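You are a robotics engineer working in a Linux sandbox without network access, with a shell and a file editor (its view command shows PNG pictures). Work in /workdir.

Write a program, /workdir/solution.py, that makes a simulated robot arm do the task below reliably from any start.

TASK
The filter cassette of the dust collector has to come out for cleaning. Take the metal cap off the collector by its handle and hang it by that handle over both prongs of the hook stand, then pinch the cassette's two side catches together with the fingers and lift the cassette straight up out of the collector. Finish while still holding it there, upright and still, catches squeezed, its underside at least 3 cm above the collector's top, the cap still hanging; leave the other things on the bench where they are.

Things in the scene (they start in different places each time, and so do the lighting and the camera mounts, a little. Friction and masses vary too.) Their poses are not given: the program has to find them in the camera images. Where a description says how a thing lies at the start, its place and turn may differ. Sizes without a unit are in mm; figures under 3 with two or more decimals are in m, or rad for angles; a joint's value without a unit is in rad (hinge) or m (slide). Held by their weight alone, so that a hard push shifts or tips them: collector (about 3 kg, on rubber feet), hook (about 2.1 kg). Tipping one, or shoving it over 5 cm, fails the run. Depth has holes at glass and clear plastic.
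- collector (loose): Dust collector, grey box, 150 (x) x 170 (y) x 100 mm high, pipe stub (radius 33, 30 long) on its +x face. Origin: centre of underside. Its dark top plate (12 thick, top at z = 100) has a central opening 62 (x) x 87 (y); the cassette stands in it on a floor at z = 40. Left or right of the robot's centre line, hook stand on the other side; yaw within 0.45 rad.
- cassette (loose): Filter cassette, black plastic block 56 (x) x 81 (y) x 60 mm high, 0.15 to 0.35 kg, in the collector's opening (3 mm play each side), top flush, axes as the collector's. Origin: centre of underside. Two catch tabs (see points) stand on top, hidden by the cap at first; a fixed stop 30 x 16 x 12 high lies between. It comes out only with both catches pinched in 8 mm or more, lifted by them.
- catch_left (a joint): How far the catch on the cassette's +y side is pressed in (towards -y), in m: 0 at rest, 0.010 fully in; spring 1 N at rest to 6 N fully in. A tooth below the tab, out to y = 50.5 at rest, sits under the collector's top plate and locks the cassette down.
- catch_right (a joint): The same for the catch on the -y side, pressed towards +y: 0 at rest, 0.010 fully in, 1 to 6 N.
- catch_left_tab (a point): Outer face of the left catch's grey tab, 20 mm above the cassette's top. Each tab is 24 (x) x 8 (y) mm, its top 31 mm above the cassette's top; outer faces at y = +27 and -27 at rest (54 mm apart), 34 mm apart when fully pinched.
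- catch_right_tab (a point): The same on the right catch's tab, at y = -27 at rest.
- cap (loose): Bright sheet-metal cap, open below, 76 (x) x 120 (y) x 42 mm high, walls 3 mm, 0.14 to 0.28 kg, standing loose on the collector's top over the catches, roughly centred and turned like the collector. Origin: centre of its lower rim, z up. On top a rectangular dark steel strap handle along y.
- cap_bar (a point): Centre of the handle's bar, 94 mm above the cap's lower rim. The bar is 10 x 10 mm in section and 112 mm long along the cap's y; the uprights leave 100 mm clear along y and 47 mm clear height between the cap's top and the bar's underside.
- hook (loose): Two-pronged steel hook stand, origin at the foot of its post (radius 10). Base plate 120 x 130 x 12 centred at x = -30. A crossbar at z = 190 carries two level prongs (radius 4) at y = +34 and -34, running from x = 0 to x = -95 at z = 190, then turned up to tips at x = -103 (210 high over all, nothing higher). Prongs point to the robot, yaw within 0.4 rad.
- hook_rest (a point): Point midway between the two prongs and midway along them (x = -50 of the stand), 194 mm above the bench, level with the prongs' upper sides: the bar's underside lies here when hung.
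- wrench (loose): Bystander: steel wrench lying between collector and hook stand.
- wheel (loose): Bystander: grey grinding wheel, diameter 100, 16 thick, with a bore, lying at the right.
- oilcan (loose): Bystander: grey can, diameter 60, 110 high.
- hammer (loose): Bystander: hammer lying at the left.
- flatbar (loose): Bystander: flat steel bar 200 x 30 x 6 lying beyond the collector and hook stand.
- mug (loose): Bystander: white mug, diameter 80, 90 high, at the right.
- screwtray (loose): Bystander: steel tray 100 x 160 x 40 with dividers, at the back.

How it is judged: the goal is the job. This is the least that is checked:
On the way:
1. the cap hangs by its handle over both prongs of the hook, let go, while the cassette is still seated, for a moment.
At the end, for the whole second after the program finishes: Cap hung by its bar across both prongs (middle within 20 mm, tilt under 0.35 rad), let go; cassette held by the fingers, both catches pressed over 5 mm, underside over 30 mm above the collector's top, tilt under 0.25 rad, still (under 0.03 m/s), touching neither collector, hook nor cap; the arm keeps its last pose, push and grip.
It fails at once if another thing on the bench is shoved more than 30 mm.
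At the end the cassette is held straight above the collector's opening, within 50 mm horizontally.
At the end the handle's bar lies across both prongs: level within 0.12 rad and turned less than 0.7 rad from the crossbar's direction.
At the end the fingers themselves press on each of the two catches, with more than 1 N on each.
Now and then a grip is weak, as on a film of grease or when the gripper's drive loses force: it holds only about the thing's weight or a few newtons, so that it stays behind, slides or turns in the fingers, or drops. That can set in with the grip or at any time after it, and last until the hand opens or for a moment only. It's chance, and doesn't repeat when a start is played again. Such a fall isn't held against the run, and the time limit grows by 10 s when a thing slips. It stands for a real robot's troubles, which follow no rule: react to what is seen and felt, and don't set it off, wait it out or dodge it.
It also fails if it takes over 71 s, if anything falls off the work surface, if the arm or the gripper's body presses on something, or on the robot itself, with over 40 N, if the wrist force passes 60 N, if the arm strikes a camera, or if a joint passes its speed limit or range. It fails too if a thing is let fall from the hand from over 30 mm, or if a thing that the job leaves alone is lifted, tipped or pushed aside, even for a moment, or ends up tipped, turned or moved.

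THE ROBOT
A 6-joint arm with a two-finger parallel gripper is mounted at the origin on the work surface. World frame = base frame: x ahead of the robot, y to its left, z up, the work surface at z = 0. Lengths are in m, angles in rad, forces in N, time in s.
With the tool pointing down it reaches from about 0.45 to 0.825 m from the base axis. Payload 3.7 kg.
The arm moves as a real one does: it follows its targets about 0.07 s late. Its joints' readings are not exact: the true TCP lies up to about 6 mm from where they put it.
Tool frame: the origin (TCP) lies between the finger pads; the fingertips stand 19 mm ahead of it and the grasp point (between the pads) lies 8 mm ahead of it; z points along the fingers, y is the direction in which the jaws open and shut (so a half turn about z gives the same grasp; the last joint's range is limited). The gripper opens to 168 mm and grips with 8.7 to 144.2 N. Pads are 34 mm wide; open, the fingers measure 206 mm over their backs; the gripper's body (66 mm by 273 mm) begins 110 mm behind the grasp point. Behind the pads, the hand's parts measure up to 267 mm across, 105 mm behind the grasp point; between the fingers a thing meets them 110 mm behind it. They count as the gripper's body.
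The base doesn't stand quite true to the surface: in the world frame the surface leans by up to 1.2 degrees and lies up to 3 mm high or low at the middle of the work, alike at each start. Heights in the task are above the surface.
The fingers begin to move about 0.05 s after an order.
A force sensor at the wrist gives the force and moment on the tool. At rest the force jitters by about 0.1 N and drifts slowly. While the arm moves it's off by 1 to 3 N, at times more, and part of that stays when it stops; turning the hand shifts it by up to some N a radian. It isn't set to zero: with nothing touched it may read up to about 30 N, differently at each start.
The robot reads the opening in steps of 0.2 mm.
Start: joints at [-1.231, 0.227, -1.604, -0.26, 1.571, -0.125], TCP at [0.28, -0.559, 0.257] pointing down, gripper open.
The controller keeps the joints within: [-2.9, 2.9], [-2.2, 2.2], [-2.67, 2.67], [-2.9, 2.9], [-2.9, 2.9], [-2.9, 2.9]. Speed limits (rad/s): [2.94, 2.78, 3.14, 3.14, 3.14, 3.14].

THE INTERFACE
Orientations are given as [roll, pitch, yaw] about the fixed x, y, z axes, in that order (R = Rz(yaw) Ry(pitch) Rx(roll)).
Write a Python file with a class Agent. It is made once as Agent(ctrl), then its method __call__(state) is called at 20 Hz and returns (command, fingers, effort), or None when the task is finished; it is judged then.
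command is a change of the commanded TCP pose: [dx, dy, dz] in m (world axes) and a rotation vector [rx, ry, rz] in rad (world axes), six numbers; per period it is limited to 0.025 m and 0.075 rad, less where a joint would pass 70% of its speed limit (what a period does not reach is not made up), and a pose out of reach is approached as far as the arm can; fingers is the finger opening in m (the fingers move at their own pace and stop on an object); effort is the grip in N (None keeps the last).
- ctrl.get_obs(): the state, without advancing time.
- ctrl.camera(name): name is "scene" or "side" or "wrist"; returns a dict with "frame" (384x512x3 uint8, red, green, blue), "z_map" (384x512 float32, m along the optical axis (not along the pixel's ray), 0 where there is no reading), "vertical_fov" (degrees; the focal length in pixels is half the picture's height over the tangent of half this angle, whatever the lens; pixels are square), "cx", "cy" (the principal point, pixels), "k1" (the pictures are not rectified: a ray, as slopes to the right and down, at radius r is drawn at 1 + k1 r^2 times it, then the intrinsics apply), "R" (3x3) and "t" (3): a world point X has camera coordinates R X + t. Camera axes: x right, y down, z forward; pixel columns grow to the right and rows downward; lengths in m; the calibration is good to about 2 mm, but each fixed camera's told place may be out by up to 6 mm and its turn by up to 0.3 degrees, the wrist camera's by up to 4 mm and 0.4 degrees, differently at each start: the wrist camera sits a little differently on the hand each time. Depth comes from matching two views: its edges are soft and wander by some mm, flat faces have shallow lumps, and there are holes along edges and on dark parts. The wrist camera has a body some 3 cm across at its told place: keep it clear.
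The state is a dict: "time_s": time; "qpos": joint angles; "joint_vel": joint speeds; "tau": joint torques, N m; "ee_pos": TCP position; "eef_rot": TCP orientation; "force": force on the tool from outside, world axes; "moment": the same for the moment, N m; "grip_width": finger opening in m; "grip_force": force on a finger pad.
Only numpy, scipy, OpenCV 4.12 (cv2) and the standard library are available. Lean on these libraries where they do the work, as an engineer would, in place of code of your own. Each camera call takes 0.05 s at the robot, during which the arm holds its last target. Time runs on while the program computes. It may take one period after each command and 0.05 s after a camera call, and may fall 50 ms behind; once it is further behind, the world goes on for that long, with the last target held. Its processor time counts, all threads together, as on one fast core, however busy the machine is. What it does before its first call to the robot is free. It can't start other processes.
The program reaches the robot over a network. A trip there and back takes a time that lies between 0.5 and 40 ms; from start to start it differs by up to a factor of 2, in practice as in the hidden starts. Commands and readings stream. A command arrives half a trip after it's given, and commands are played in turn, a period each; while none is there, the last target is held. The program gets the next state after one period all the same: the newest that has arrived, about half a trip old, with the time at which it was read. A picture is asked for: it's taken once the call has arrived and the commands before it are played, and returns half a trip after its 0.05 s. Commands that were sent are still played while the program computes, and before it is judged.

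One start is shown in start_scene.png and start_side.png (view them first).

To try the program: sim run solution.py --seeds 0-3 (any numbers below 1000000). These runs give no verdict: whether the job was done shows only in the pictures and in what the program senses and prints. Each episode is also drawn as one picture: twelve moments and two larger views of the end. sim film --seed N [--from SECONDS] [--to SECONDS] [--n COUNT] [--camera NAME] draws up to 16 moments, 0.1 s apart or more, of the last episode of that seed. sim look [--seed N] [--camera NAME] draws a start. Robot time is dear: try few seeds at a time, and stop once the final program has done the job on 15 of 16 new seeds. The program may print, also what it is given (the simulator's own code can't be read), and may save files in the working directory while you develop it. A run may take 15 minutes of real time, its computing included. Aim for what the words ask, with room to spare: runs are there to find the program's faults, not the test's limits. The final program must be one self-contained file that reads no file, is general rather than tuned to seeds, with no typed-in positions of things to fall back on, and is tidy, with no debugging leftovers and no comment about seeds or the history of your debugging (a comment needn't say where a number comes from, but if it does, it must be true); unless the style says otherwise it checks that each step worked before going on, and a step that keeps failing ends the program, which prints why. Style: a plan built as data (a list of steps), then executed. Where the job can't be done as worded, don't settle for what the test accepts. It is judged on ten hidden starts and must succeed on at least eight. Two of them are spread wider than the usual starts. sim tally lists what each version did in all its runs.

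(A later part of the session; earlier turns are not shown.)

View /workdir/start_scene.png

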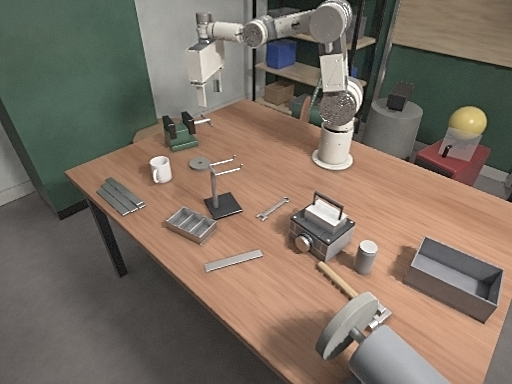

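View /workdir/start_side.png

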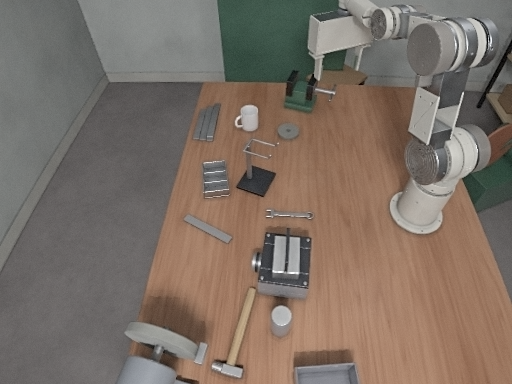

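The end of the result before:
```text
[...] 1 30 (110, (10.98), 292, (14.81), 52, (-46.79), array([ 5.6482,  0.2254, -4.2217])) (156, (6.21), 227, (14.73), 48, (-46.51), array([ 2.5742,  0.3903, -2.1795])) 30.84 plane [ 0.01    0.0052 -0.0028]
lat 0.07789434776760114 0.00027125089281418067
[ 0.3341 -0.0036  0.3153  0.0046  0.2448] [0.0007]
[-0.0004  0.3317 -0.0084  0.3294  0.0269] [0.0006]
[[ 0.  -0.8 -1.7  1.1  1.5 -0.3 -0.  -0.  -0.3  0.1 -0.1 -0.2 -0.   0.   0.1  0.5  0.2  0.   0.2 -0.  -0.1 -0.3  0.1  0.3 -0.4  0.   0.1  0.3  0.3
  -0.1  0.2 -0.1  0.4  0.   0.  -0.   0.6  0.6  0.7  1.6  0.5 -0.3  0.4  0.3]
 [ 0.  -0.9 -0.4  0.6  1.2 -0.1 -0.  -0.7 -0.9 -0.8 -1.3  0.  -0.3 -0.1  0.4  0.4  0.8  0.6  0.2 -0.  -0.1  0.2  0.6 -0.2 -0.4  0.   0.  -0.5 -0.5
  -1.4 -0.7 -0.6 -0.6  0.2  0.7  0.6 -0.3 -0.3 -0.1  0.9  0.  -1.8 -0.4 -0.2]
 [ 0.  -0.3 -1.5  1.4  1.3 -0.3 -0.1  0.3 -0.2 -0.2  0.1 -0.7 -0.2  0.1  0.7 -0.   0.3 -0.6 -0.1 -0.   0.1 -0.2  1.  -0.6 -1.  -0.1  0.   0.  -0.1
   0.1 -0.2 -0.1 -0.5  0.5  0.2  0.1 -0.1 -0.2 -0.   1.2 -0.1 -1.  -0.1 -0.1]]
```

```bash
cd /workdir; cat > solution.py <<'E'
"""Hang the dust collector's cap on the hook stand, then lift out the filter cassette.

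The job is the list PLAN at the end of this file. Each step is a generator that yields one
robot command per period and raises Fault if its check fails; Agent executes the list.
Poses are 4x4 matrices, lengths are in m, and shapes are written in mm.
"""

from collections import Counter, namedtuple

import cv2
import numpy as np
from scipy.optimize import least_squares
from scipy.spatial.transform import Rotation

PERIOD = 0.05
MAX_FAILURES = 4            # of one step, before the program gives up

# The hand
FINGERTIP = 0.019           # ahead of the TCP
PAD_HALF_WIDTH = 0.017
PAD_THICKNESS = 0.0087
GRIP_FORCE = 50.0

# The things
COLLECTOR_TOP = 0.100
CASSETTE_FLOOR = 0.040
CASSETTE_HEIGHT = 0.060
BAR_HEIGHT = 0.094          # centre of the handle's bar above the cap's rim
HUNG_RIM_HEIGHT = 0.105     # the cap's rim above the bench when the bar lies on the prongs
HOOK_REST_X = -0.050

# The motions
TRAVEL_HEIGHT = 0.28        # TCP of the empty hand, clear of everything on the bench
BAR_DEPTH = 0.023           # fingertips below the bar's centre
TIP_CLEARANCE = 0.007       # fingertips above the cassette's top
THREAD_LIFT = 0.0275        # centres the handle's window on the upturned tips
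STANDOFF_X = -0.145         # the bar in front of the tips, in the hook's frame
HANG_X = -0.057             # leaves the hanging cap clear of the post
FINAL_CLEARANCE = 0.050     # cassette's underside above the collector's top


class Fault(Exception):
    """A step did not work."""


# ---------------------------------------------------------------------------- geometry

def pose(x=0.0, y=0.0, z=0.0, rx=0.0, ry=0.0, rz=0.0):
    """Pose from a position and a rotation vector."""
    T = np.eye(4)
    T[:3, :3] = cv2.Rodrigues(np.array([rx, ry, rz], float))[0]
    T[:3, 3] = x, y, z
    return T


def inv(T):
    return np.linalg.inv(T)


def apply(T, points):
    return points @ T[:3, :3].T + T[:3, 3]


def difference(goal, start):
    """Shift and rotation vector, in world axes, that take start to goal."""
    turn = Rotation.from_matrix(goal[:3, :3] @ start[:3, :3].T).as_rotvec()
    return np.r_[goal[:3, 3] - start[:3, 3], turn]


def displaced(T, change):
    """T after a shift and a rotation about its own origin, both in world axes."""
    moved = pose(0, 0, 0, *change[3:]) @ T
    moved[:3, 3] = T[:3, 3] + change[:3]
    return moved


def shifted(T, shift):
    return pose(*shift) @ T


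def tilt(T):
    return np.arccos(np.clip(T[2, 2], -1, 1))


def yaw(T):
    return np.arctan2(T[1, 0], T[0, 0])


HALF_TURN = pose(rz=np.pi)
POINT_DOWN = pose(rx=np.pi)


class Shape:
    """A union of boxes (centre, size) and round rods (end, end, radius), given in mm."""

    def __init__(self, boxes, rods=()):
        self.boxes = [(np.array(c) / 1000, np.array(size) / 2000) for c, size in boxes]
        self.rods = [(np.array(a) / 1000, np.array(b) / 1000, r / 1000) for a, b, r in rods]
        corners = [c + s * half for c, half in self.boxes for s in (-1, 1)]
        corners += [end + s * r for *ends, r in self.rods for end in ends for s in (-1, 1)]
        self.low, self.high = np.min(corners, axis=0), np.max(corners, axis=0)

    def distance(self, points):
        """Signed distance from the surface, negative inside."""
        nearest = np.full(len(points), np.inf)
        for centre, half in self.boxes:
            q = np.abs(points - centre) - half
            outside = np.linalg.norm(np.maximum(q, 0), axis=1)
            nearest = np.minimum(nearest, outside + np.minimum(q.max(axis=1), 0))
        for a, b, radius in self.rods:
            along = np.clip((points - a) @ (b - a) / ((b - a) @ (b - a)), 0, 1)
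            offset = points - a - np.outer(along, b - a)
            nearest = np.minimum(nearest, np.linalg.norm(offset, axis=1) - radius)
        return nearest

    def near(self, T, points, reach):
        """Mask of the points inside or within reach of the shape placed at T."""
        local = apply(inv(T), points)
        mask = np.all((local > self.low - reach) & (local < self.high + reach), axis=1)
        mask[mask] = self.distance(local[mask]) < reach
        return mask

    def surface(self, spacing):
        axes = [np.arange(lo, hi + spacing, spacing) for lo, hi in zip(self.low, self.high)]
        grid = np.stack(np.meshgrid(*axes), axis=-1).reshape(-1, 3)
        return grid[np.abs(self.distance(grid)) < spacing / 2]


SIDES = (-1, 1)
COLLECTOR_BOX = ((0, 0, 50), (150, 170, 100))
COLLECTOR = Shape([COLLECTOR_BOX])
CAPPED_COLLECTOR = Shape([COLLECTOR_BOX, ((0, 0, 121), (76, 120, 42))])
CAP = Shape([((0, 0, 21), (76, 120, 42)), ((0, 0, 94), (10, 112, 10))]
            + [((0, 53 * s, 66), (10, 6, 48)) for s in SIDES])
HOOK = Shape([((-30, 0, 6), (120, 130, 12))],
             [((0, 0, 12), (0, 0, 184), 10), ((0, -34, 190), (0, 34, 190), 5)]
             + [((0, 34 * s, 190), (-95, 34 * s, 190), 4) for s in SIDES]
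             + [((-95, 34 * s, 190), (-103, 34 * s, 206), 4) for s in SIDES])


def cassette_shape(pressed):
    """The cassette with both catches pressed in by so many mm."""
    return Shape([((0, 0, 30), (56, 81, 60)), ((0, 0, 66), (30, 16, 12))]
                 + [((0, (23 - pressed) * s, 75.5), (24, 8, 31)) for s in SIDES])


def hand_shape(opening):
    """Fingers and gripper body in the tool frame."""
    middle = 500 * opening + 9.5
    return Shape([((0, 0, -172), (66, 273, 150))]
                 + [((0, middle * s, -40), (34, 19, 118)) for s in SIDES])


CASSETTE = cassette_shape(0)
PINCHED_CASSETTE = cassette_shape(10)

# Horizontal slices (height, half thickness) by which things are recognised from above
COLLECTOR_SLICES = ((0.100, 0.006), (0.142, 0.006))
HOOK_SLICES = ((0.194, 0.015), (0.120, 0.040), (0.012, 0.004))

# The tool in the frame of the thing it holds
CAP_GRASP = pose(z=BAR_HEIGHT - BAR_DEPTH + FINGERTIP, rz=-np.pi / 2) @ POINT_DOWN
CASSETTE_GRASP = pose(z=CASSETTE_HEIGHT + TIP_CLEARANCE + FINGERTIP) @ POINT_DOWN


# -------------------------------------------------------------------------- perception

class View:
    """One depth picture as points in the world frame."""

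    def __init__(self, shot, correction=np.eye(4)):
        self.depth = shot["z_map"]
        focal = self.depth.shape[0] / 2 / np.tan(np.radians(shot["vertical_fov"]) / 2)
        self.focal, self.k1 = focal, shot["k1"]
        self.centre = np.array([shot["cx"], shot["cy"]])
        to_camera = np.eye(4)
        to_camera[:3, :3], to_camera[:3, 3] = shot["R"], shot["t"]
        self.camera = inv(to_camera) @ correction

        rows, columns = np.nonzero(self.depth > 0)
        matrix = np.array([[focal, 0, shot["cx"]], [0, focal, shot["cy"]], [0, 0, 1]])
        pixels = np.c_[columns, rows].astype(np.float32)[:, None]
        rays = cv2.undistortPoints(pixels, matrix, np.array([self.k1, 0, 0, 0]))[:, 0]
        local = np.c_[rays, np.ones(len(rays))] * self.depth[rows, columns, None]
        self.points = apply(self.camera, local)

    def evidence(self, shape, T):
        """Shares of the shape's surface, placed at T, that are seen and that are seen through."""
        local = apply(inv(self.camera) @ T, shape.surface(0.004))
        slopes = local[:, :2] / local[:, 2:]
        scale = self.focal * (1 + self.k1 * np.sum(slopes ** 2, axis=1, keepdims=True))
        pixels = np.rint(slopes * scale + self.centre).astype(int)
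        inside = np.all((pixels >= 0) & (pixels < self.depth.shape[::-1]), axis=1)
        columns, rows = pixels[inside].T
        expected = local[inside, 2]
        nearest = cv2.erode(self.depth, np.ones((3, 3)))
        seen = np.abs(self.depth[rows, columns] - expected) < 0.005
        through = nearest[rows, columns] > expected + 0.008
        return seen.sum() / len(local), through.sum() / len(local)

    def shows(self, shape, T):
        seen, through = self.evidence(shape, T)
        return seen > 0.05 and through < 0.15 * seen


def bench_frame(points):
    """Frame that lies in the bench's surface, near the world's origin and axes."""
    reach = np.hypot(points[:, 0], points[:, 1])
    low = points[(np.abs(points[:, 2]) < 0.03) & (points[:, 0] > 0.15) & (reach < 0.9)][::7]
    if len(low) < 200:
        raise Fault("the bench is not in view")
    design = np.c_[low[:, :2], np.ones(len(low))]
    plane = np.array([0, 0, np.median(low[:, 2])])
    for gate in (0.012, 0.007, 0.004, 0.003):
        close = np.abs(design @ plane - low[:, 2]) < gate
        plane = np.linalg.lstsq(design[close], low[close, 2], rcond=None)[0]
    return pose(z=plane[2], rx=plane[1], ry=-plane[0])


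def search(shape, slices, points, centre, radius):
    """Best upright pose of the shape among points given in the bench's frame, and its score."""
    cell, half = 0.004, 32
    size = 2 * (int(radius / cell) + half) + 1
    corner = np.asarray(centre) - cell * (size // 2)
    ticks = cell * np.arange(-half, half + 1)
    grid = np.stack(np.meshgrid(ticks, ticks, indexing="ij"), axis=-1).reshape(-1, 2)

    def soften(mask):
        return cv2.GaussianBlur(mask.astype(np.float32), (0, 0), 1.2)

    maps = []
    for height, thickness in slices:
        cells = np.rint((points[np.abs(points[:, 2] - height) < thickness, :2] - corner) / cell)
        cells = cells[np.all((cells >= 0) & (cells < size), axis=1)].astype(int)
        occupied = np.zeros((size, size), bool)
        occupied[tuple(cells.T)] = True
        maps.append(soften(occupied))

    best_score, best = 0.0, None
    for turn in np.arange(-0.8, 0.81, 0.1):
        score = 0
        for (height, _), observed in zip(slices, maps):
            probes = apply(pose(rz=-turn), np.c_[grid, np.full(len(grid), height + 0.002)])
            gap = shape.distance(probes).reshape(len(ticks), -1)
            template = soften((gap > 0) & (gap < 0.005))
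            overlap = 2 * cv2.matchTemplate(observed, template, cv2.TM_CCORR)
            mismatch = cv2.matchTemplate(observed, template, cv2.TM_SQDIFF)
            score = score + overlap / (overlap + mismatch) / len(slices)
        if score.max() > best_score:
            place = corner + cell * (np.array(np.unravel_index(score.argmax(), score.shape)) + half)
            best_score, best = score.max(), pose(*place, rz=turn)
    return best, best_score


UPRIGHT = (0, 1, 2, 5)
ANY_POSE = (0, 1, 2, 3, 4, 5)


def fit(shape, T, points, free, gates=(0.012, 0.006, 0.003), count=1200):
    """Refine the pose T so that the shape's surface passes through the points near it.

    free lists which of x, y, z, rx, ry, rz, in the shape's own axes, may change.
    """
    def change(values):
        full = np.zeros(6)
        full[list(free)] = values
        return pose(*full)

    for gate in gates:
        local = apply(inv(T), points[shape.near(T, points, gate)])
        if len(local) < 30:
            break
        local = local[np.random.default_rng(0).permutation(len(local))[:count]]
        result = least_squares(lambda v: shape.distance(apply(inv(change(v)), local)),
                               np.zeros(len(free)), loss="soft_l1", f_scale=0.001, max_nfev=15,
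                               x_scale=np.where(np.array(free) < 3, 0.005, 0.08))
        T = T @ change(result.x)
    return T


def finger_offset(points, opening):
    """Where the open fingers appear, in the tool's x and y, relative to where they are."""
    offset = np.zeros(3)
    for _ in range(2):
        x, y, z = (points - offset).T
        shank = (z > -0.080) & (z < -0.055)
        outward = np.abs(y) - opening / 2 - PAD_THICKNESS
        inner = shank & (np.abs(x) < 0.009) & (np.abs(outward) < 0.007)
        front = shank & (np.abs(x - PAD_HALF_WIDTH) < 0.007) & (np.abs(outward - 0.006) < 0.002)
        faces = [y[inner & (y * s > 0)] for s in SIDES]
        if min(len(faces[0]), len(faces[1]), front.sum()) < 10:
            raise Fault("the wrist camera does not see the fingers")
        offset += np.median(x[front]) - PAD_HALF_WIDTH, np.mean([np.median(f) for f in faces]), 0
    return offset


# ------------------------------------------------------------------------------ motion

class Arm:
    """Motion primitives. Each is a generator of commands, one per period."""

    def __init__(self, state):
        self.state = state
        self.target = self.tool
        self.opening = state["grip_width"]
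        self.held_width = None

    @property
    def tool(self):
        T = pose(*self.state["ee_pos"])
        T[:3, :3] = Rotation.from_euler("xyz", self.state["eef_rot"]).as_matrix()
        return T

    @property
    def force(self):
        return np.array(self.state["force"])

    @property
    def width(self):
        return self.state["grip_width"]

    def step(self, goal):
        change, self.target = difference(goal, self.target), goal
        yield change, self.opening, GRIP_FORCE
        if self.held_width is not None and self.width < self.held_width - 0.006:
            self.held_width = None
            raise Fault("the thing slipped out of the fingers")

    def wait(self, seconds):
        for _ in range(round(seconds / PERIOD)):
            yield from self.step(self.target)

    def settle(self):
        """Wait for the arm to come to rest and take that pose as its target."""
        yield from self.wait(0.1)
        for _ in range(12):
            yield from self.step(self.target)
            if np.abs(self.state["joint_vel"]).max() < 0.01:
                break
        self.target = self.tool

    def glide(self, goal, speed=0.4, max_force=15.0):
        """Straight line with a smooth start and stop; backs off if the hand meets something."""
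        start, rest = self.target, self.force
        change = difference(goal, start)
        length, angle = np.linalg.norm(change[:3]), np.linalg.norm(change[3:])
        seconds = max(length / speed * np.pi / 2, angle / 1.25 * np.pi / 2,
                      np.sqrt(4 * length), np.sqrt(angle), 0.1)
        phases = np.linspace(0, np.pi, int(np.ceil(seconds / PERIOD)) + 1)
        path = [displaced(start, change * (1 - np.cos(phase)) / 2) for phase in phases]
        for i in range(1, len(path)):
            yield from self.step(path[i])
            if np.linalg.norm(self.force - rest) > max_force:
                for back in path[max(i - 6, 0):i][::-2]:
                    yield from self.step(back)
                raise Fault("the hand met something on its way")

    def move(self, goal, **limits):
        """Glide to the goal and stop there, making up for any lag or shortfall."""
        for _ in range(3):
            yield from self.glide(goal, **limits)
            yield from self.settle()
            error = difference(goal, self.tool)
            if np.linalg.norm(error[:3]) < 0.001 and np.linalg.norm(error[3:]) < 0.01:
                return
        if np.linalg.norm(error[:3]) > 0.005:
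            raise Fault("the arm cannot reach its goal")

    def touch(self, direction, distance, force=2.0, speed=0.012):
        """Creep along the direction until it is resisted; returns whether it was."""
        rest = self.force
        for _ in range(round(distance / speed / PERIOD)):
            yield from self.step(shifted(self.target, direction * speed * PERIOD))
            if (rest - self.force) @ direction > force:
                yield from self.step(shifted(self.target, -direction * speed * 2 * PERIOD))
                return True
        return False

    def give_way(self, rest, axis):
        """Small shift, square to the axis, that eases the force on the hand."""
        push = self.force - rest
        push -= (push @ axis) * axis
        size = np.linalg.norm(push)
        return push / max(size, 1e-9) * np.clip((size - 1.5) * 4e-5, 0, 0.0005)

    def open(self, opening):
        self.opening, self.held_width = opening, None
        for _ in range(40):
            if abs(self.width - opening) < 0.003:
                return
            yield from self.step(self.target)
        raise Fault("the fingers do not open")

    def grip(self, narrowest, widest):
        """Close on a thing of the given width, letting the hand centre itself on it."""
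        self.opening = 0.0
        rest, widths = self.force, []
        while len(widths) < 8 or (np.ptp(widths[-5:]) > 0.0003 and len(widths) < 50):
            yield from self.step(shifted(self.target, self.give_way(rest, self.target[:3, 2])))
            widths.append(self.width)
        if not narrowest < self.width < widest:
            raise Fault(f"the fingers closed to {self.width * 1000:.0f} mm")
        if self.state["grip_force"] < GRIP_FORCE / 3:
            raise Fault("the grip is weak")
        self.held_width = self.width


def wrist_angle(tool):
    """Approximate angle of the last joint for a tool that points down."""
    angle = np.arctan2(tool[1, 3], tool[0, 3]) - 0.15 - yaw(tool)
    return (angle + np.pi) % (2 * np.pi) - np.pi


def easier_turn(tool, preferred):
    """Of a grasp and its half turn, the one that keeps the last joint nearer the preferred angle."""
    return min((tool, tool @ HALF_TURN), key=lambda T: abs(wrist_angle(T) - preferred))


CAP_WRIST, CASSETTE_WRIST = 1.1, 0.0


# ----------------------------------------------------------------------------- the job

class Job:
    """What is known about the scene, and the steps of the plan."""

    def __init__(self, ctrl, arm):
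        self.ctrl, self.arm = ctrl, arm
        self.camera_correction = np.eye(4)
        self.bench = np.eye(4)
        self.collector = self.hook = self.cap = self.cassette = None
        self.in_hand = None     # pose of the held thing in the tool frame

    @property
    def up(self):
        return self.bench[:3, 2]

    def height(self, T):
        return (inv(self.bench) @ T)[2, 3]

    def at_height(self, T, height):
        return shifted(T, self.up * (height - self.height(T)))

    def look(self):
        """Wrist picture, without the points on the hand itself."""
        view = View(self.ctrl.camera("wrist"), self.camera_correction)
        own = hand_shape(self.arm.width).near(self.arm.tool, view.points, 0.005)
        view.points = view.points[~own]
        return view

    def rise(self):
        if self.height(self.arm.target) < TRAVEL_HEIGHT - 0.03:
            yield from self.arm.glide(self.at_height(self.arm.target, TRAVEL_HEIGHT), speed=0.25)

    def look_from_above(self, grasp, height=TRAVEL_HEIGHT):
        """Wrist picture from over a grasp, set back so that the fingers hide nothing."""
        spot = grasp @ pose(x=-0.06)
        yield from self.rise()
        if height < TRAVEL_HEIGHT:
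            yield from self.arm.glide(self.at_height(spot, TRAVEL_HEIGHT))
        yield from self.arm.glide(self.at_height(spot, height))
        yield from self.arm.settle()
        return self.look()

    def find_standing(self, view, name, shape, slices, guess):
        """Exact pose of a thing that stands on the bench near the guess."""
        self.bench = bench_frame(view.points)
        level = apply(inv(self.bench), view.points)
        rough, score = search(shape, slices, level, (inv(self.bench) @ guess)[:2, 3], 0.06)
        if score > 0.4:
            found = self.bench @ fit(shape, rough, level[level[:, 2] > 0.02], UPRIGHT)
            if view.shows(shape, found):
                return found
        raise Fault(f"the {name} is not where the fixed cameras showed it")

    def tool_at_hook(self, x, y, lift):
        """Tool pose that holds the cap's bar at x, y of the hook, lift above the prongs."""
        cap = self.hook @ pose(x, y, HUNG_RIM_HEIGHT + lift)
        options = [cap @ turn @ inv(self.in_hand) for turn in (np.eye(4), HALF_TURN)]
        return min(options, key=lambda T: abs(wrist_angle(T) - CAP_WRIST))

    def measure_held_cap(self, view):
        cap = self.arm.tool @ self.in_hand
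        points = view.points[~HOOK.near(self.hook, view.points, 0.008)]
        cap = fit(CAP, cap, points, ANY_POSE, gates=(0.025, 0.012, 0.006, 0.003))
        if not view.shows(CAP, cap):
            raise Fault("the cap is not in the hand as expected")
        self.in_hand = inv(self.arm.tool) @ cap

    # The steps

    def calibrate_wrist_camera(self):
        yield from self.arm.wait(PERIOD)
        view = View(self.ctrl.camera("wrist"))
        tool = self.arm.tool
        offset = finger_offset(apply(inv(tool), view.points), self.arm.width)
        self.camera_correction = pose(*(-view.camera[:3, :3].T @ tool[:3, :3] @ offset))

    def survey(self):
        yield from self.arm.wait(PERIOD)
        clouds = [View(self.ctrl.camera(name)).points for name in ("scene", "side")]
        benches = [bench_frame(cloud) for cloud in clouds]
        level = np.vstack([apply(inv(bench), cloud) for bench, cloud in zip(benches, clouds)])
        reach = np.hypot(level[:, 0], level[:, 1])
        level = level[(reach > 0.25) & (reach < 0.95) & (level[:, 0] > 0.15)]
        collector, score = search(CAPPED_COLLECTOR, COLLECTOR_SLICES, level, (0.5, 0), 0.55)
        if score < 0.4:
            raise Fault("the fixed cameras show no collector")
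        level = level[~CAPPED_COLLECTOR.near(collector, level, 0.06)]
        hook, score = search(HOOK, HOOK_SLICES, level, (0.5, 0), 0.55)
        if score < 0.2:
            raise Fault("the fixed cameras show no hook stand")
        self.bench = benches[0]
        self.collector, self.hook = self.bench @ collector, self.bench @ hook

    def locate_hook(self):
        self.arm.opening = 0.05
        grasp = easier_turn(self.hook @ pose(x=HOOK_REST_X) @ CAP_GRASP, CAP_WRIST)
        view = yield from self.look_from_above(grasp)
        self.hook = self.find_standing(view, "hook stand", HOOK, HOOK_SLICES, self.hook)

    def locate_cap(self):
        view = yield from self.look_from_above(easier_turn(self.collector @ CAP_GRASP, CAP_WRIST))
        self.collector = self.find_standing(view, "collector", CAPPED_COLLECTOR, COLLECTOR_SLICES,
                                            self.collector)
        points = view.points[~COLLECTOR.near(self.collector, view.points, 0.008)]
        self.cap = fit(CAP, self.collector @ pose(z=COLLECTOR_TOP), points, UPRIGHT)
        if not view.shows(CAP, self.cap):
            raise Fault("the cap is not on the collector")

    def grasp_cap(self):
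        grasp = easier_turn(self.cap @ CAP_GRASP, CAP_WRIST)
        yield from self.arm.open(0.05)
        yield from self.arm.glide(grasp @ pose(z=-0.05))
        yield from self.arm.move(grasp, speed=0.1, max_force=8.0)
        yield from self.arm.grip(0.006, 0.015)
        self.in_hand = inv(self.arm.tool) @ self.cap

    def lift_cap(self):
        yield from self.arm.move(shifted(self.arm.target, self.up * 0.055), speed=0.1)
        view = self.look()
        view.points = view.points[~COLLECTOR.near(self.collector, view.points, 0.008)]
        self.measure_held_cap(view)

    def carry_cap(self):
        start = inv(self.hook) @ self.arm.tool
        if start[0, 3] > STANDOFF_X:
            corner = self.tool_at_hook(STANDOFF_X - 0.01, np.sign(start[1, 3]) * 0.11, 0.05)
            yield from self.arm.glide(corner, speed=0.3)
        yield from self.arm.move(self.tool_at_hook(STANDOFF_X, 0, THREAD_LIFT), speed=0.3)
        self.measure_held_cap(self.look())

    def thread_handle(self):
        yield from self.arm.glide(self.tool_at_hook(STANDOFF_X + 0.015, 0, THREAD_LIFT))
        yield from self.arm.glide(self.tool_at_hook(HANG_X, 0, THREAD_LIFT), speed=0.1, max_force=6.0)

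    def hang_cap(self):
        yield from self.arm.move(self.tool_at_hook(HANG_X, 0, 0.005), speed=0.06, max_force=6.0)
        if not (yield from self.arm.touch(-self.up, 0.015)):
            raise Fault("the bar did not meet the prongs")
        yield from self.arm.open(0.032)

    def check_cap_hangs(self):
        view = yield from self.look_from_above(self.arm.target)
        points = view.points[~HOOK.near(self.hook, view.points, 0.004)]
        self.cap = fit(CAP, self.hook @ pose(HANG_X, 0, HUNG_RIM_HEIGHT), points, ANY_POSE)
        hung = inv(self.hook) @ self.cap
        off = (hung @ pose(z=BAR_HEIGHT))[:3, 3] - (HOOK_REST_X, 0, HUNG_RIM_HEIGHT + BAR_HEIGHT)
        print("hung", off * 1000, tilt(hung), yaw(hung))
        if not view.shows(CAP, self.cap) or np.linalg.norm(off) > 0.016 or tilt(hung) > 0.1:
            raise Fault("the cap does not hang on both prongs")

    def locate_cassette(self):
        self.arm.opening = 0.08
        grasp = easier_turn(self.collector @ CASSETTE_GRASP, CASSETTE_WRIST)
        view = yield from self.look_from_above(grasp, height=0.22)
        level = apply(inv(self.bench), view.points)
        self.collector = fit(COLLECTOR, self.collector, view.points[level[:, 2] > 0.02], ANY_POSE)
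        points = view.points[~COLLECTOR.near(self.collector, view.points, 0.005)]
        self.cassette = fit(CASSETTE, self.collector @ pose(z=CASSETTE_FLOOR), points, (0, 1, 2))
        print("cassette", difference(inv(self.collector) @ self.cassette, np.eye(4)) * 1000)
        if not view.shows(CASSETTE, self.cassette):
            raise Fault("the cassette is not in the collector")

    def pinch_catches(self):
        grasp = easier_turn(self.cassette @ CASSETTE_GRASP, CASSETTE_WRIST)
        yield from self.arm.open(0.08)
        yield from self.arm.glide(grasp @ pose(z=-0.04))
        yield from self.arm.move(grasp, speed=0.08, max_force=8.0)
        self.unloaded = self.arm.force
        yield from self.arm.grip(0.026, 0.0365)
        self.in_hand = inv(self.arm.tool) @ self.cassette

    def lift_cassette(self):
        axis = self.collector[:3, 2]
        underside = (inv(self.collector) @ self.arm.tool @ self.in_hand)[2, 3]
        rise = COLLECTOR_TOP + FINAL_CLEARANCE - underside
        done = 0.0
        while done < rise:
            stride = min(0.0006 + 0.15 * done, 0.003, 0.0005 + 0.25 * (rise - done))
            done += stride
            shift = axis * stride + self.arm.give_way(self.unloaded, axis)
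            yield from self.arm.step(shifted(self.arm.target, shift))
            if (self.unloaded - self.arm.force) @ axis > 14:
                raise Fault("the cassette is stuck")
        yield from self.arm.settle()

    def check_cassette_held(self):
        view = self.look()
        points = view.points[~COLLECTOR.near(self.collector, view.points, 0.008)]
        held = fit(PINCHED_CASSETTE, self.arm.tool @ self.in_hand, points, ANY_POSE)
        print("held", difference(inv(self.collector) @ held, np.eye(4)) * 1000,
              view.evidence(PINCHED_CASSETTE, held))
        yield from self.arm.wait(0.3)

    def let_go(self):
        yield from self.arm.settle()
        yield from self.arm.open(max(self.arm.width + 0.025, 0.032))
        yield from self.rise()


Step = namedtuple("Step", "action recovery resume_at")

PLAN = [
    Step(Job.calibrate_wrist_camera, None, Job.calibrate_wrist_camera),
    Step(Job.survey, None, Job.survey),
    Step(Job.locate_hook, None, Job.survey),
    Step(Job.locate_cap, None, Job.survey),
    Step(Job.grasp_cap, Job.let_go, Job.locate_cap),
    Step(Job.lift_cap, Job.let_go, Job.locate_cap),
    Step(Job.carry_cap, Job.let_go, Job.locate_cap),
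    Step(Job.thread_handle, Job.let_go, Job.locate_cap),
    Step(Job.hang_cap, Job.let_go, Job.check_cap_hangs),
    Step(Job.check_cap_hangs, None, Job.locate_cap),
    Step(Job.locate_cassette, None, Job.locate_cassette),
    Step(Job.pinch_catches, Job.let_go, Job.locate_cassette),
    Step(Job.lift_cassette, Job.let_go, Job.locate_cassette),
    Step(Job.check_cassette_held, Job.let_go, Job.locate_cassette),
]


class Agent:
    """Executes PLAN, one command per call."""

    def __init__(self, ctrl):
        self.arm = Arm(ctrl.get_obs())
        self.job = Job(ctrl, self.arm)
        self.commands = self.execute()

    def __call__(self, state):
        self.arm.state = state
        return next(self.commands, None)

    def execute(self):
        actions = [step.action for step in PLAN]
        failures = Counter()
        index = 0
        while index < len(PLAN):
            step = PLAN[index]
            name = step.action.__name__
            try:
                yield from step.action(self.job)
                index += 1
            except Fault as fault:
                print(f"{self.arm.state['time_s']:.1f} s: {name} failed: {fault}")
                failures[name] += 1
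                if failures[name] >= 1:
                    print(f"Giving up: {name} keeps failing")
                    return
                if step.recovery:
                    yield from step.recovery(self.job)
                index = actions.index(step.resume_at)
        print("Done: the cap hangs on the hook and the cassette is held above the collector")
E
cat > dev/t2.py <<'E'
import sys,time,pickle,glob;sys.path.insert(0,'/workdir')
from solution import *
import solution as S
np.set_printoptions(precision=1,suppress=True,linewidth=150)
def show(T): return np.r_[T[:3,3],Rotation.from_matrix(T[:3,:3]).as_rotvec()]*1000
os=S.search
def srch(*a):
    t=time.time();r=os(*a);print('   search',show(r[0]),round(r[1],2),round(time.time()-t,2));return r
S.search=srch
for k in (0,1):
    pics,log=pickle.load(open('p1_%d.pkl'%k,'rb'))
    class C:
        def camera(s,n): return s.d[n]
    c=C();c.d={n:p for n,p,_ in pics[:3]}
    arm=Arm(pics[0][2]);j=Job(c,arm)
    list(j.calibrate_wrist_camera());print(show(j.camera_correction));list(j.survey())
    for i in (3,4,5,6):
        c.d['wrist']=pics[i][1];arm.state=pics[i][2];t=time.time();v=j.look();t1=time.time()
        if i<5:
            T=j.find_standing(v,'h',HOOK,HOOK_SLICES,j.hook);print('hook',show(T),v.evidence(HOOK,T))
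        else:
            T=j.find_standing(v,'c',CAPPED_COLLECTOR,COLLECTOR_SLICES,j.collector);print('col',show(T),v.evidence(CAPPED_COLLECTOR,T))
            p=v.points[~COLLECTOR.near(T,v.points,0.008)]
            for fr in(UPRIGHT,ANY_POSE):
                C2=fit(CAP,T@pose(z=.1),p,fr);print('cap',show(C2),v.evidence(CAP,C2))
        print('   t',round(t1-t,2),round(time.time()-t1,2))
E
cd dev; OMP_NUM_THREADS=1 python3 t2.py | sed 's/np.float64//g'
```

```text
[-1.4 -2.5 -0.7  0.   0.   0. ]
   search [ 432.  148.    0.    0.    0. -400.] 0.9 0.12
   search [ 552. -104.    0.    0.    0.  100.] 0.57 0.21
   search [556.1 -96.    0.    0.    0.  200. ] 0.75 0.12
hook [557.1 -97.8   2.2   4.8 -13.9 189. ] ((0.303864168618267), (0.004098360655737705))
   t 0.04 0.21
   search [556.1 -96.    0.    0.    0.  200. ] 0.74 0.12
hook [556.9 -98.3   2.3   4.7 -14.  182.3] ((0.31440281030444966), (0.009953161592505855))
   t 0.04 0.21
   search [ 440.1  144.     0.     0.     0.  -400. ] 0.93 0.06
col [ 440.5  143.5    1.7    3.4  -13.8 -406.1] ((0.16257883672039244), (0.020322354590049056))
cap [ 439.1  146.8  101.7    3.3  -13.8 -397.9] ((0.2150694952450622), (0.0457205559619605))
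cap [ 438.8  146.7  101.7    2.3  -13.2 -390.5] ((0.2194586686174104), (0.043891733723482075))
   t 0.04 0.26
   search [ 440.1  144.     0.     0.     0.  -400. ] 0.87 0.06
col [ 440.4  145.6    1.8    3.4  -13.9 -416.9] ((0.14097173557580003), (0.008993225881803317))
cap [ 438.   146.8  101.7    3.2  -13.9 -383.1] ((0.2556693489392831), (0.04535479151426482))
cap [ 438.1  146.8  101.8    2.6  -13.8 -377.4] ((0.26371616678858817), (0.048280907095830286))
   t 0.04 0.26
[ 2.4 -2.  -0.5  0.   0.   0. ]
   search [ 468. -140.    0.    0.    0.  400.] 0.78 0.12
   search [ 436.  324.    0.    0.    0. -100.] 0.51 0.21
   search [ 435.9  328.     0.     0.     0.  -100. ] 0.67 0.11
hook [436.8 329.5   0.5   4.2  -9.2 -73.9] ((0.33752927400468385), (0.00585480093676815))
   t 0.04 0.2
   search [ 435.9  328.     0.     0.     0.  -100. ] 0.64 0.12
hook [437.9 329.    0.5   4.1  -9.2 -72.7] ((0.30562060889929743), (0.00702576112412178))
   t 0.04 0.21
   search [ 463.9 -140.     0.     0.     0.   400. ] 0.94 0.05
col [ 465.7 -140.7    1.1    3.4  -10.2  385.1] ((0.16211165615510395), (0.007241298761971502))
cap [ 465.  -143.4  101.     3.5  -10.2  367.7] ((0.22092172640819313), (0.030724213606437453))
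cap [ 465.2 -143.3  101.1    2.   -11.9  367.1] ((0.22311631309436722), (0.028895391367959034))
   t 0.04 0.26
   search [ 463.9 -140.     0.     0.     0.   400. ] 0.86 0.05
Traceback (most recent call last):
  File "/workdir/dev/t2.py", line 22, in <module>
    T=j.find_standing(v,'c',CAPPED_COLLECTOR,COLLECTOR_SLICES,j.collector);print('col',show(T),v.evidence(CAPPED_COLLECTOR,T))
  File "/workdir/solution.py", line 474, in find_standing
    raise Fault(f"the {name} is not where the fixed cameras showed it")
solution.Fault: the c is not where the fixed cameras showed it
```

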